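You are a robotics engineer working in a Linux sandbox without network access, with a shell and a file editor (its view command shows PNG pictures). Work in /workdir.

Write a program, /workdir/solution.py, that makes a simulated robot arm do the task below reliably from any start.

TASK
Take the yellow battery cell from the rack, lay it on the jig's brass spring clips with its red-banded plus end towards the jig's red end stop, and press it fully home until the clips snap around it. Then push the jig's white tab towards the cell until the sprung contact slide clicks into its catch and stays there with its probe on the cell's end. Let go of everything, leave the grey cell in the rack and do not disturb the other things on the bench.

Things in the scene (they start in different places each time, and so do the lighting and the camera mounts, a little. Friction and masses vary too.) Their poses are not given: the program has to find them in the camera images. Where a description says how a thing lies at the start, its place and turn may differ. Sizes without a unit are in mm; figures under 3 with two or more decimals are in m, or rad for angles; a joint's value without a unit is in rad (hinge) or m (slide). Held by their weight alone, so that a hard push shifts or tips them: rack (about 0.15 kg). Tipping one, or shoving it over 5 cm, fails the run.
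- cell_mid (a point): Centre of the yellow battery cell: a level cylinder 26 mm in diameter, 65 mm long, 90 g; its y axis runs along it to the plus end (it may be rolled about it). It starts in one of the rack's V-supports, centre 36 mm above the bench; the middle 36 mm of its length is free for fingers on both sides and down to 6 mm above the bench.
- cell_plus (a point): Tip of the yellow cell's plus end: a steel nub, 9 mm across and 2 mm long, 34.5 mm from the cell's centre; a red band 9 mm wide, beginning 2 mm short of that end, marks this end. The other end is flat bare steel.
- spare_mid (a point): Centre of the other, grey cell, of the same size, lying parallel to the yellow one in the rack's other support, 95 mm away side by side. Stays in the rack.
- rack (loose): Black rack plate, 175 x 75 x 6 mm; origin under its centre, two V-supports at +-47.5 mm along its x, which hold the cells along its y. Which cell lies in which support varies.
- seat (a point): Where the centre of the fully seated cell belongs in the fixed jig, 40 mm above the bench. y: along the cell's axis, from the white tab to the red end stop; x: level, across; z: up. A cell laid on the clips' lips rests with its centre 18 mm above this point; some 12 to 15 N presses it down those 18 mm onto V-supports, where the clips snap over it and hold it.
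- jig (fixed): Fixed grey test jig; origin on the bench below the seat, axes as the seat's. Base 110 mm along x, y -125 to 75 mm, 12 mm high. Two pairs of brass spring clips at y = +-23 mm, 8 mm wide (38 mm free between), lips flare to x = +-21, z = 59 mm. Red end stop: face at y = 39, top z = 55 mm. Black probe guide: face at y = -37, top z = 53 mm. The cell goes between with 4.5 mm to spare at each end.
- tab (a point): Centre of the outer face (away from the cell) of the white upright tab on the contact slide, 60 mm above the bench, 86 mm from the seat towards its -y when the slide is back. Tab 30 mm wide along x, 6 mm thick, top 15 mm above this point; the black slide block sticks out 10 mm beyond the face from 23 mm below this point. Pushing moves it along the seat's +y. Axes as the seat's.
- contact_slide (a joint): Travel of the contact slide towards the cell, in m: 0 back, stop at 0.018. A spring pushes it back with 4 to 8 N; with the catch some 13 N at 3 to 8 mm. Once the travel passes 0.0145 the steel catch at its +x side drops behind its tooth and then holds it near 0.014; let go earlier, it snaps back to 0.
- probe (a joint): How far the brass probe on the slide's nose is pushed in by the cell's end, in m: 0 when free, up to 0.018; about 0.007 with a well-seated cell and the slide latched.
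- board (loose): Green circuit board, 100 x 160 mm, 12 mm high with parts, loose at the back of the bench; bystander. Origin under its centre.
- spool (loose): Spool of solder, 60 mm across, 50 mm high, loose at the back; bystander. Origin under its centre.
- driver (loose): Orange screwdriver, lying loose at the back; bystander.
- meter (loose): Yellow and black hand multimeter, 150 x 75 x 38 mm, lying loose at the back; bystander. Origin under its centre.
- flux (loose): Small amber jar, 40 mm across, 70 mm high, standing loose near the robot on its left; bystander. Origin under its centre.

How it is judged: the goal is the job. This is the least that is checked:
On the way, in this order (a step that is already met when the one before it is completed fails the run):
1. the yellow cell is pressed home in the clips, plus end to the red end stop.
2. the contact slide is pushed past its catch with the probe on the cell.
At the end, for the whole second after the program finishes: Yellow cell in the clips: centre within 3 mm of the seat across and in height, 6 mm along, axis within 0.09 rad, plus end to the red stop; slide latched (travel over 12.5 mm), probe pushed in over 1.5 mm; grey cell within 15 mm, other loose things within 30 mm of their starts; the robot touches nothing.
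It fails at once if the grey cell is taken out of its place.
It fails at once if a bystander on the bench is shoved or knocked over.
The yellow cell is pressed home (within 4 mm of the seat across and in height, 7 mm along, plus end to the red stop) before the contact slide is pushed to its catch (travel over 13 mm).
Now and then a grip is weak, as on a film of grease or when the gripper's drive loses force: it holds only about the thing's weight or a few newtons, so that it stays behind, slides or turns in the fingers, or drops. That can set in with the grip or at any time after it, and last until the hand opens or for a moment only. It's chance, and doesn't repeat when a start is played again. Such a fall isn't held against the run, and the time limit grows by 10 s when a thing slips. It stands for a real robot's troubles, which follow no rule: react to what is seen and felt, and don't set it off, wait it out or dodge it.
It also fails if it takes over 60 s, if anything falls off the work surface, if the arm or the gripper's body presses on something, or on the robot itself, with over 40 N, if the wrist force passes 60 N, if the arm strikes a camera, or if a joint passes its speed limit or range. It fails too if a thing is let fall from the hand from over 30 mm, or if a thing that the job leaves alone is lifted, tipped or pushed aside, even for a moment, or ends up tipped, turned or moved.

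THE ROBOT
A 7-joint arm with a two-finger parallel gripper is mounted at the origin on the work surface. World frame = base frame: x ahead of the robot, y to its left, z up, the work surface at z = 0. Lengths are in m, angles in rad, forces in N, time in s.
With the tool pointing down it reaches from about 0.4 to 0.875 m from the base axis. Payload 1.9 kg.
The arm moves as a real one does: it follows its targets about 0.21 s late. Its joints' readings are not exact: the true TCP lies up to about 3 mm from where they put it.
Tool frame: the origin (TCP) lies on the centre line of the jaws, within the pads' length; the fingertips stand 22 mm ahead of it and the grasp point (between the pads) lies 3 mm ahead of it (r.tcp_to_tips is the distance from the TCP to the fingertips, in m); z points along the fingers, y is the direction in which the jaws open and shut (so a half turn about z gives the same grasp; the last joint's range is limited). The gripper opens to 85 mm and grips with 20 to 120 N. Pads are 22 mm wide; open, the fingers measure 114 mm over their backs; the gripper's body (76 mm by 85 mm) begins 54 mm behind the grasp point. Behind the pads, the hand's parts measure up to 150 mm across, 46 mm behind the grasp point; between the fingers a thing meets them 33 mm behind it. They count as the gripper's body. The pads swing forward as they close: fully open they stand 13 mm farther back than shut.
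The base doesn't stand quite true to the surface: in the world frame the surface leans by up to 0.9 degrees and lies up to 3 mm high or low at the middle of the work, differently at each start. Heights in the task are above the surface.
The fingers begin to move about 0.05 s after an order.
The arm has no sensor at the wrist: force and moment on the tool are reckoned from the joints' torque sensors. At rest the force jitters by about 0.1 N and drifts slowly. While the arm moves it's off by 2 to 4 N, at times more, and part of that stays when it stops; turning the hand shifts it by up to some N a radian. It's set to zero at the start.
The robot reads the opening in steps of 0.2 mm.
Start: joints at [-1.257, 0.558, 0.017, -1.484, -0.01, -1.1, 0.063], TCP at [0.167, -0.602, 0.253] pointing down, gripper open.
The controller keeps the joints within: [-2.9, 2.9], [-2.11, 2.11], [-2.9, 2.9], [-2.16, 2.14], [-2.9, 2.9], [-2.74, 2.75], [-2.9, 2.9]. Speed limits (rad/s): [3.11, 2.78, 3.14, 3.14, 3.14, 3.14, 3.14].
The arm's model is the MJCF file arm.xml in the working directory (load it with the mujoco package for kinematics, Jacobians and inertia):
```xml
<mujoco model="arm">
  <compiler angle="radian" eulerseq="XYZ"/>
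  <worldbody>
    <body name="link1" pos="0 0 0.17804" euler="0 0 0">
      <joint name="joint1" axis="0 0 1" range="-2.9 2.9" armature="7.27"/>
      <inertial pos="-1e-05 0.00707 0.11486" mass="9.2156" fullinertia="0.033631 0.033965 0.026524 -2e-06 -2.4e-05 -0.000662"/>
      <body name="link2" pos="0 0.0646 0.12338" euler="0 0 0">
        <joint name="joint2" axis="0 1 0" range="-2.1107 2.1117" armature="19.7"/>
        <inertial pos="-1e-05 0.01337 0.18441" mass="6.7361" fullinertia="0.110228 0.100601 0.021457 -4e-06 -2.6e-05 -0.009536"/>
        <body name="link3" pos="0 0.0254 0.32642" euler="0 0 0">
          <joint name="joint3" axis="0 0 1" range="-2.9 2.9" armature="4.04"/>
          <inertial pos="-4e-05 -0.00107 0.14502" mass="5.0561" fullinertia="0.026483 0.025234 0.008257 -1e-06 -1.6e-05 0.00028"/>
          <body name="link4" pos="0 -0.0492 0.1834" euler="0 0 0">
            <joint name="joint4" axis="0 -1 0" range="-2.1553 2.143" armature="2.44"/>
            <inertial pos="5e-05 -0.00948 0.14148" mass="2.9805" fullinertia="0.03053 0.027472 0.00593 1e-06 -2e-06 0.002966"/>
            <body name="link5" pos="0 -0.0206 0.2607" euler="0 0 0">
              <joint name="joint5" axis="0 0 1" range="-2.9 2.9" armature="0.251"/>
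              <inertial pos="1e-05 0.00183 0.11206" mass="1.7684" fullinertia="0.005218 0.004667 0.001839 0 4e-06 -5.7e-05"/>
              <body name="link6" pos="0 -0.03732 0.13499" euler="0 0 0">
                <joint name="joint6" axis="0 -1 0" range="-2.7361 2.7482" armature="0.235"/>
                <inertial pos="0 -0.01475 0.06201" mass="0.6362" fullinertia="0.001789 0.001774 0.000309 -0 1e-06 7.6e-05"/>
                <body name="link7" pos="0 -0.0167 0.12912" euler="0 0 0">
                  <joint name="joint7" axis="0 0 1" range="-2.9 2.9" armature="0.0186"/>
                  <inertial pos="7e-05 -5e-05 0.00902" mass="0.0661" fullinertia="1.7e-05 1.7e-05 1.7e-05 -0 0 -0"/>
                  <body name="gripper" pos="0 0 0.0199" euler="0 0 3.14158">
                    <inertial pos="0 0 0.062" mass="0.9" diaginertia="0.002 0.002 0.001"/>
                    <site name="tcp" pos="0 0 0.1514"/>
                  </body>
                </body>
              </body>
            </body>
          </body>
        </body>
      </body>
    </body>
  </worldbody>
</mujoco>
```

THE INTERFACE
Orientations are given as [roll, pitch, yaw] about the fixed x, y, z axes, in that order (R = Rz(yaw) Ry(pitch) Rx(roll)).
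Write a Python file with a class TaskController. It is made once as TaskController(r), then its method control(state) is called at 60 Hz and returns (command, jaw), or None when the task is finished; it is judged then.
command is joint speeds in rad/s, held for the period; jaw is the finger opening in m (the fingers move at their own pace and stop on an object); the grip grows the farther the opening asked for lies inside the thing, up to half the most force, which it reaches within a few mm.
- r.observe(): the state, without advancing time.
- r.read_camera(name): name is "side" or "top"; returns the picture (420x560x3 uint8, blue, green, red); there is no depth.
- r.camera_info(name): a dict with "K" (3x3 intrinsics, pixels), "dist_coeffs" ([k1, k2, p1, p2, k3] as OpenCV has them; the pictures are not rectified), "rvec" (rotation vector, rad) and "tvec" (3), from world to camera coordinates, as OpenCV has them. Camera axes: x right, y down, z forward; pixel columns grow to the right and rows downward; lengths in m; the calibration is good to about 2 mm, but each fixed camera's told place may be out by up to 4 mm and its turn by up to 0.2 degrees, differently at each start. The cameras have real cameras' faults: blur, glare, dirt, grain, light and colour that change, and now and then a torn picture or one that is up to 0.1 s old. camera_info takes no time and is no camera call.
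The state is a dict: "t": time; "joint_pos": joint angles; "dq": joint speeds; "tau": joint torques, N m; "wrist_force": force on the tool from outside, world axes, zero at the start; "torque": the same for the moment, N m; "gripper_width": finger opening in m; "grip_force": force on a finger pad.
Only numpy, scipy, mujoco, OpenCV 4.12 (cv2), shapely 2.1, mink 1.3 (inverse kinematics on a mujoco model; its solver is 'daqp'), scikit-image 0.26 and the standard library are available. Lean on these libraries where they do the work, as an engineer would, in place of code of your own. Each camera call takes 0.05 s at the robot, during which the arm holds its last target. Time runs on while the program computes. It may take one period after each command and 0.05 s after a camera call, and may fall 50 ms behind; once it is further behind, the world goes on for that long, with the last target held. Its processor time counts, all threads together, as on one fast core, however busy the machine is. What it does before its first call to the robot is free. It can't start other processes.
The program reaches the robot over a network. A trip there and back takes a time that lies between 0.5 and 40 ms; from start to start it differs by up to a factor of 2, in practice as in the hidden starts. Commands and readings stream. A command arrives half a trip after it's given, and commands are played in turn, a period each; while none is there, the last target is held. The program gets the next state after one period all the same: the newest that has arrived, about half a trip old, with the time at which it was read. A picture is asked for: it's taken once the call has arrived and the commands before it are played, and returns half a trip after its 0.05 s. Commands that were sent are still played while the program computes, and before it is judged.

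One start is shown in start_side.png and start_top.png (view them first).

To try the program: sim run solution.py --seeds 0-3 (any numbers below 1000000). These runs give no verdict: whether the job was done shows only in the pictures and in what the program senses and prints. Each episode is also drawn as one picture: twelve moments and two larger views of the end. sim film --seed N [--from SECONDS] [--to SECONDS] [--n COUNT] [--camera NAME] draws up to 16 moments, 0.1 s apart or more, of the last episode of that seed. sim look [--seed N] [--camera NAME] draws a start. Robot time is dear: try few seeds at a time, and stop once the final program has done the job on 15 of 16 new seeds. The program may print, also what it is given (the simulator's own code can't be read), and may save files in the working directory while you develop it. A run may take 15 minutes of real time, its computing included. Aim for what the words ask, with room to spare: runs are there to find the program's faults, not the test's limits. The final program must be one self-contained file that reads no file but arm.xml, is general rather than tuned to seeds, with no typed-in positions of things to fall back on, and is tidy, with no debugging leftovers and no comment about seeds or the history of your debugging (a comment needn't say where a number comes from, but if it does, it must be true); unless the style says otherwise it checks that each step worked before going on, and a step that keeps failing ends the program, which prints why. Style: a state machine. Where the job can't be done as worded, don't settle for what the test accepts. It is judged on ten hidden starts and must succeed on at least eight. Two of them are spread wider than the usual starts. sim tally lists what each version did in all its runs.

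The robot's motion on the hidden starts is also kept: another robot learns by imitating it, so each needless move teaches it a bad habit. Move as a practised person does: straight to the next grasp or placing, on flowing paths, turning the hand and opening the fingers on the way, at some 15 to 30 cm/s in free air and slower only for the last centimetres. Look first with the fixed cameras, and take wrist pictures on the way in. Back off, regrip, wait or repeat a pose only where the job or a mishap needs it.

View /workdir/start_side.png

View /workdir/start_top.png

```bash
cd /workdir; ls -la; sim --help; sim run --help; sim film --help; sim look --help; nproc; python -V
```

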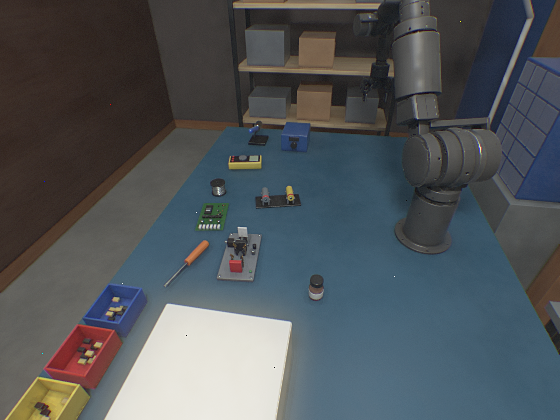

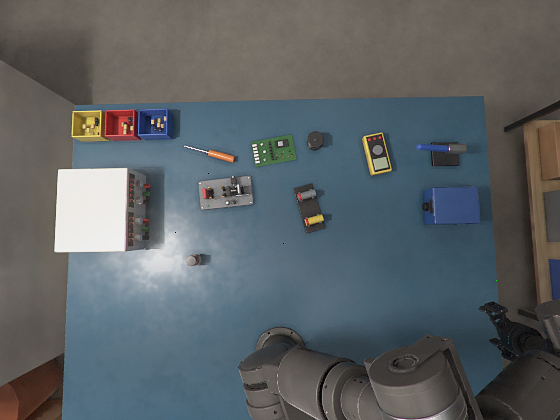

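```text
total 632
drwxr-xr-x  3 agent agent   4096 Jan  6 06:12 .
drwxr-xr-x 23 root  root    4096 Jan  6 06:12 ..
-rw-r--r--  1 agent agent   2421 Jan  1  1970 arm.xml
drwxr-xr-x  2 agent agent   4096 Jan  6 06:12 pics
-rw-r--r--  1 agent agent 320787 Jan  1  1970 start_side.png
-rw-r--r--  1 agent agent 306660 Jan  1  1970 start_top.png
usage: sim [-h] {run,look,film,tally} ...

positional arguments:
  {run,look,film,tally}

options:
  -h, --help            show this help message and exit
usage: sim run [-h] [--seeds SEEDS] [--film] program

positional arguments:
  program

options:
  -h, --help     show this help message and exit
  --seeds SEEDS
  --film
usage: sim film [-h] [--seed SEED] [--from START] [--to STOP] [--n N]
                [--camera CAMERA]

options:
  -h, --help       show this help message and exit
  --seed SEED
  --from START
  --to STOP
  --n N
  --camera CAMERA
usage: sim look [-h] [--seed SEED] [--camera CAMERA]

options:
  -h, --help       show this help message and exit
  --seed SEED
  --camera CAMERA
4
Python 3.13.15
```

```bash
cd /workdir; mkdir -p data; cat > grab.py <<'E'
import numpy as np, pickle, time, os, glob
class TaskController:
    def __init__(s, r):
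        s.r=r
    def control(s, st):
        r=s.r
        d={'state':st,'tips':r.tcp_to_tips}
        for n in ('top','side'):
            d[n]=[r.read_camera(n) for _ in range(5)]
            d[n+'_info']=r.camera_info(n)
        name='data/%d_%d.pkl'%(time.time()*1000,os.getpid())
        pickle.dump(d,open(name,'wb'))
        print('FILE',name, r.observe()['t'])
        return None
E
sim run grab.py --seeds 0-3; ls -la data pics; sim look --seed 1; sim tally
```

```text
seed 0: ran (1.81 s)
  peaks (forces smoothed over 0.04 s; joint_speed as a share of its limit): {'wrist_N': 0.08, 'joint_speed': 0.0}
  printed:
    FILE data/1799216297533_907.pkl 0.5083
seed 1: ran (1.81 s)
  peaks (forces smoothed over 0.04 s; joint_speed as a share of its limit): {'wrist_N': 0.03, 'joint_speed': 0.0}
  printed:
    FILE data/1799216297571_908.pkl 0.5083
seed 2: ran (1.81 s)
  peaks (forces smoothed over 0.04 s; joint_speed as a share of its limit): {'wrist_N': 0.03, 'joint_speed': 0.0}
  printed:
    FILE data/1799216297712_909.pkl 0.5083
seed 3: ran (1.81 s)
  peaks (forces smoothed over 0.04 s; joint_speed as a share of its limit): {'wrist_N': 0.02, 'joint_speed': 0.0}
  printed:
    FILE data/1799216297432_910.pkl 0.5083
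4 run
data:
total 27592
drwxr-xr-x 2 agent agent    4096 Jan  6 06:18 .
drwxr-xr-x 4 agent agent    4096 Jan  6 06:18 ..
-rw-r--r-- 1 agent agent 7057794 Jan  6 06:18 1799216297432_910.pkl
-rw-r--r-- 1 agent agent 7057794 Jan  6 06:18 1799216297533_907.pkl
-rw-r--r-- 1 agent agent 7057794 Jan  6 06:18 1799216297571_908.pkl
-rw-r--r-- 1 agent agent 7057794 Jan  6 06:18 1799216297712_909.pkl

pics:
total 8
drwxr-xr-x 2 agent agent 4096 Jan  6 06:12 .
drwxr-xr-x 4 agent agent 4096 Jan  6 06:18 ..
picture: /workdir/pics/look_1.png
version 1, grab.py: 4 runs, on seeds 0-3; peak wrist force 0 N, highest fall 0 mm, largest shift of a thing to be left alone 0 mm
The program as it stands hasn't run.
```

```bash
cd /workdir; mv data/*_907.pkl data/s0.pkl; mv data/*_908.pkl data/s1.pkl; mv data/*_909.pkl data/s2.pkl; mv data/*_910.pkl data/s3.pkl
cat > v.py <<'E'
import pickle,numpy as np,cv2
np.set_printoptions(precision=4,suppress=True)
ims=[]
for s in range(4):
    d=pickle.load(open(f'data/s{s}.pkl','rb'))
    if s==0: print(d['state'],d['tips'])
    for n in('top','side'):
        i=d[n+'_info'];R=cv2.Rodrigues(np.array(i['rvec'],float))[0]
        print(n,np.array(i['K']).ravel(),i['dist_coeffs'],-R.T@np.array(i['tvec']),R[2])
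    ims.append(np.hstack([d['top'][0],d['side'][0]]))
cv2.imwrite('pics/a.png',np.vstack(ims))
E
python v.py
```

View /workdir/pics/a.png

```text
{'t': 0.0, 'joint_pos': array([-1.2568,  0.5589,  0.0174, -1.4848, -0.0102, -1.0996,  0.0626]), 'dq': array([-0.0012, -0.0006, -0.0011,  0.0006,  0.0003,  0.0005,  0.0001]), 'tau': array([ -0.2097, -77.085 ,  -2.4662,  19.8643,  -0.7381,   0.0162,
         0.0054]), 'wrist_force': array([0., 0., 0.]), 'torque': array([-0.0038, -0.0024, -0.0057]), 'grip_force': 0.0, 'gripper_width': 0.085478} 0.022
top [320.4075   0.     281.2413   0.     320.4513 205.6675   0.       0.
   1.    ] [-0.033   0.0374  0.0003 -0.0001 -0.013 ] [ 0.4284 -0.0469  1.2047] [ 0.0785  0.0056 -0.9969]
side [320.4075   0.     281.2413   0.     320.4513 205.6675   0.       0.
   1.    ] [-0.033   0.0374  0.0003 -0.0001 -0.013 ] [0.3167 0.8552 0.7529] [ 0.1776 -0.781  -0.5988]
top [320.4075   0.     281.2413   0.     320.4513 205.6675   0.       0.
   1.    ] [-0.033   0.0374  0.0003 -0.0001 -0.013 ] [ 0.4283 -0.026   1.2258] [ 0.0759 -0.0015 -0.9971]
side [320.4075   0.     281.2413   0.     320.4513 205.6675   0.       0.
   1.    ] [-0.033   0.0374  0.0003 -0.0001 -0.013 ] [0.3254 0.8766 0.7584] [ 0.1662 -0.7819 -0.6009]
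top [320.4075   0.     281.2413   0.     320.4513 205.6675   0.       0.
   1.    ] [-0.033   0.0374  0.0003 -0.0001 -0.013 ] [ 0.4195 -0.0219  1.2271] [ 0.0856 -0.0148 -0.9962]
side [320.4075   0.     281.2413   0.     320.4513 205.6675   0.       0.
   1.    ] [-0.033   0.0374  0.0003 -0.0001 -0.013 ] [0.3096 0.8705 0.7866] [ 0.1876 -0.7705 -0.6092]
top [320.4075   0.     281.2413   0.     320.4513 205.6675   0.       0.
   1.    ] [-0.033   0.0374  0.0003 -0.0001 -0.013 ] [ 0.4178 -0.0313  1.2256] [ 0.0685  0.0155 -0.9975]
side [320.4075   0.     281.2413   0.     320.4513 205.6675   0.       0.
   1.    ] [-0.033   0.0374  0.0003 -0.0001 -0.013 ] [0.285  0.8802 0.7408] [ 0.1885 -0.7988 -0.5714]
```

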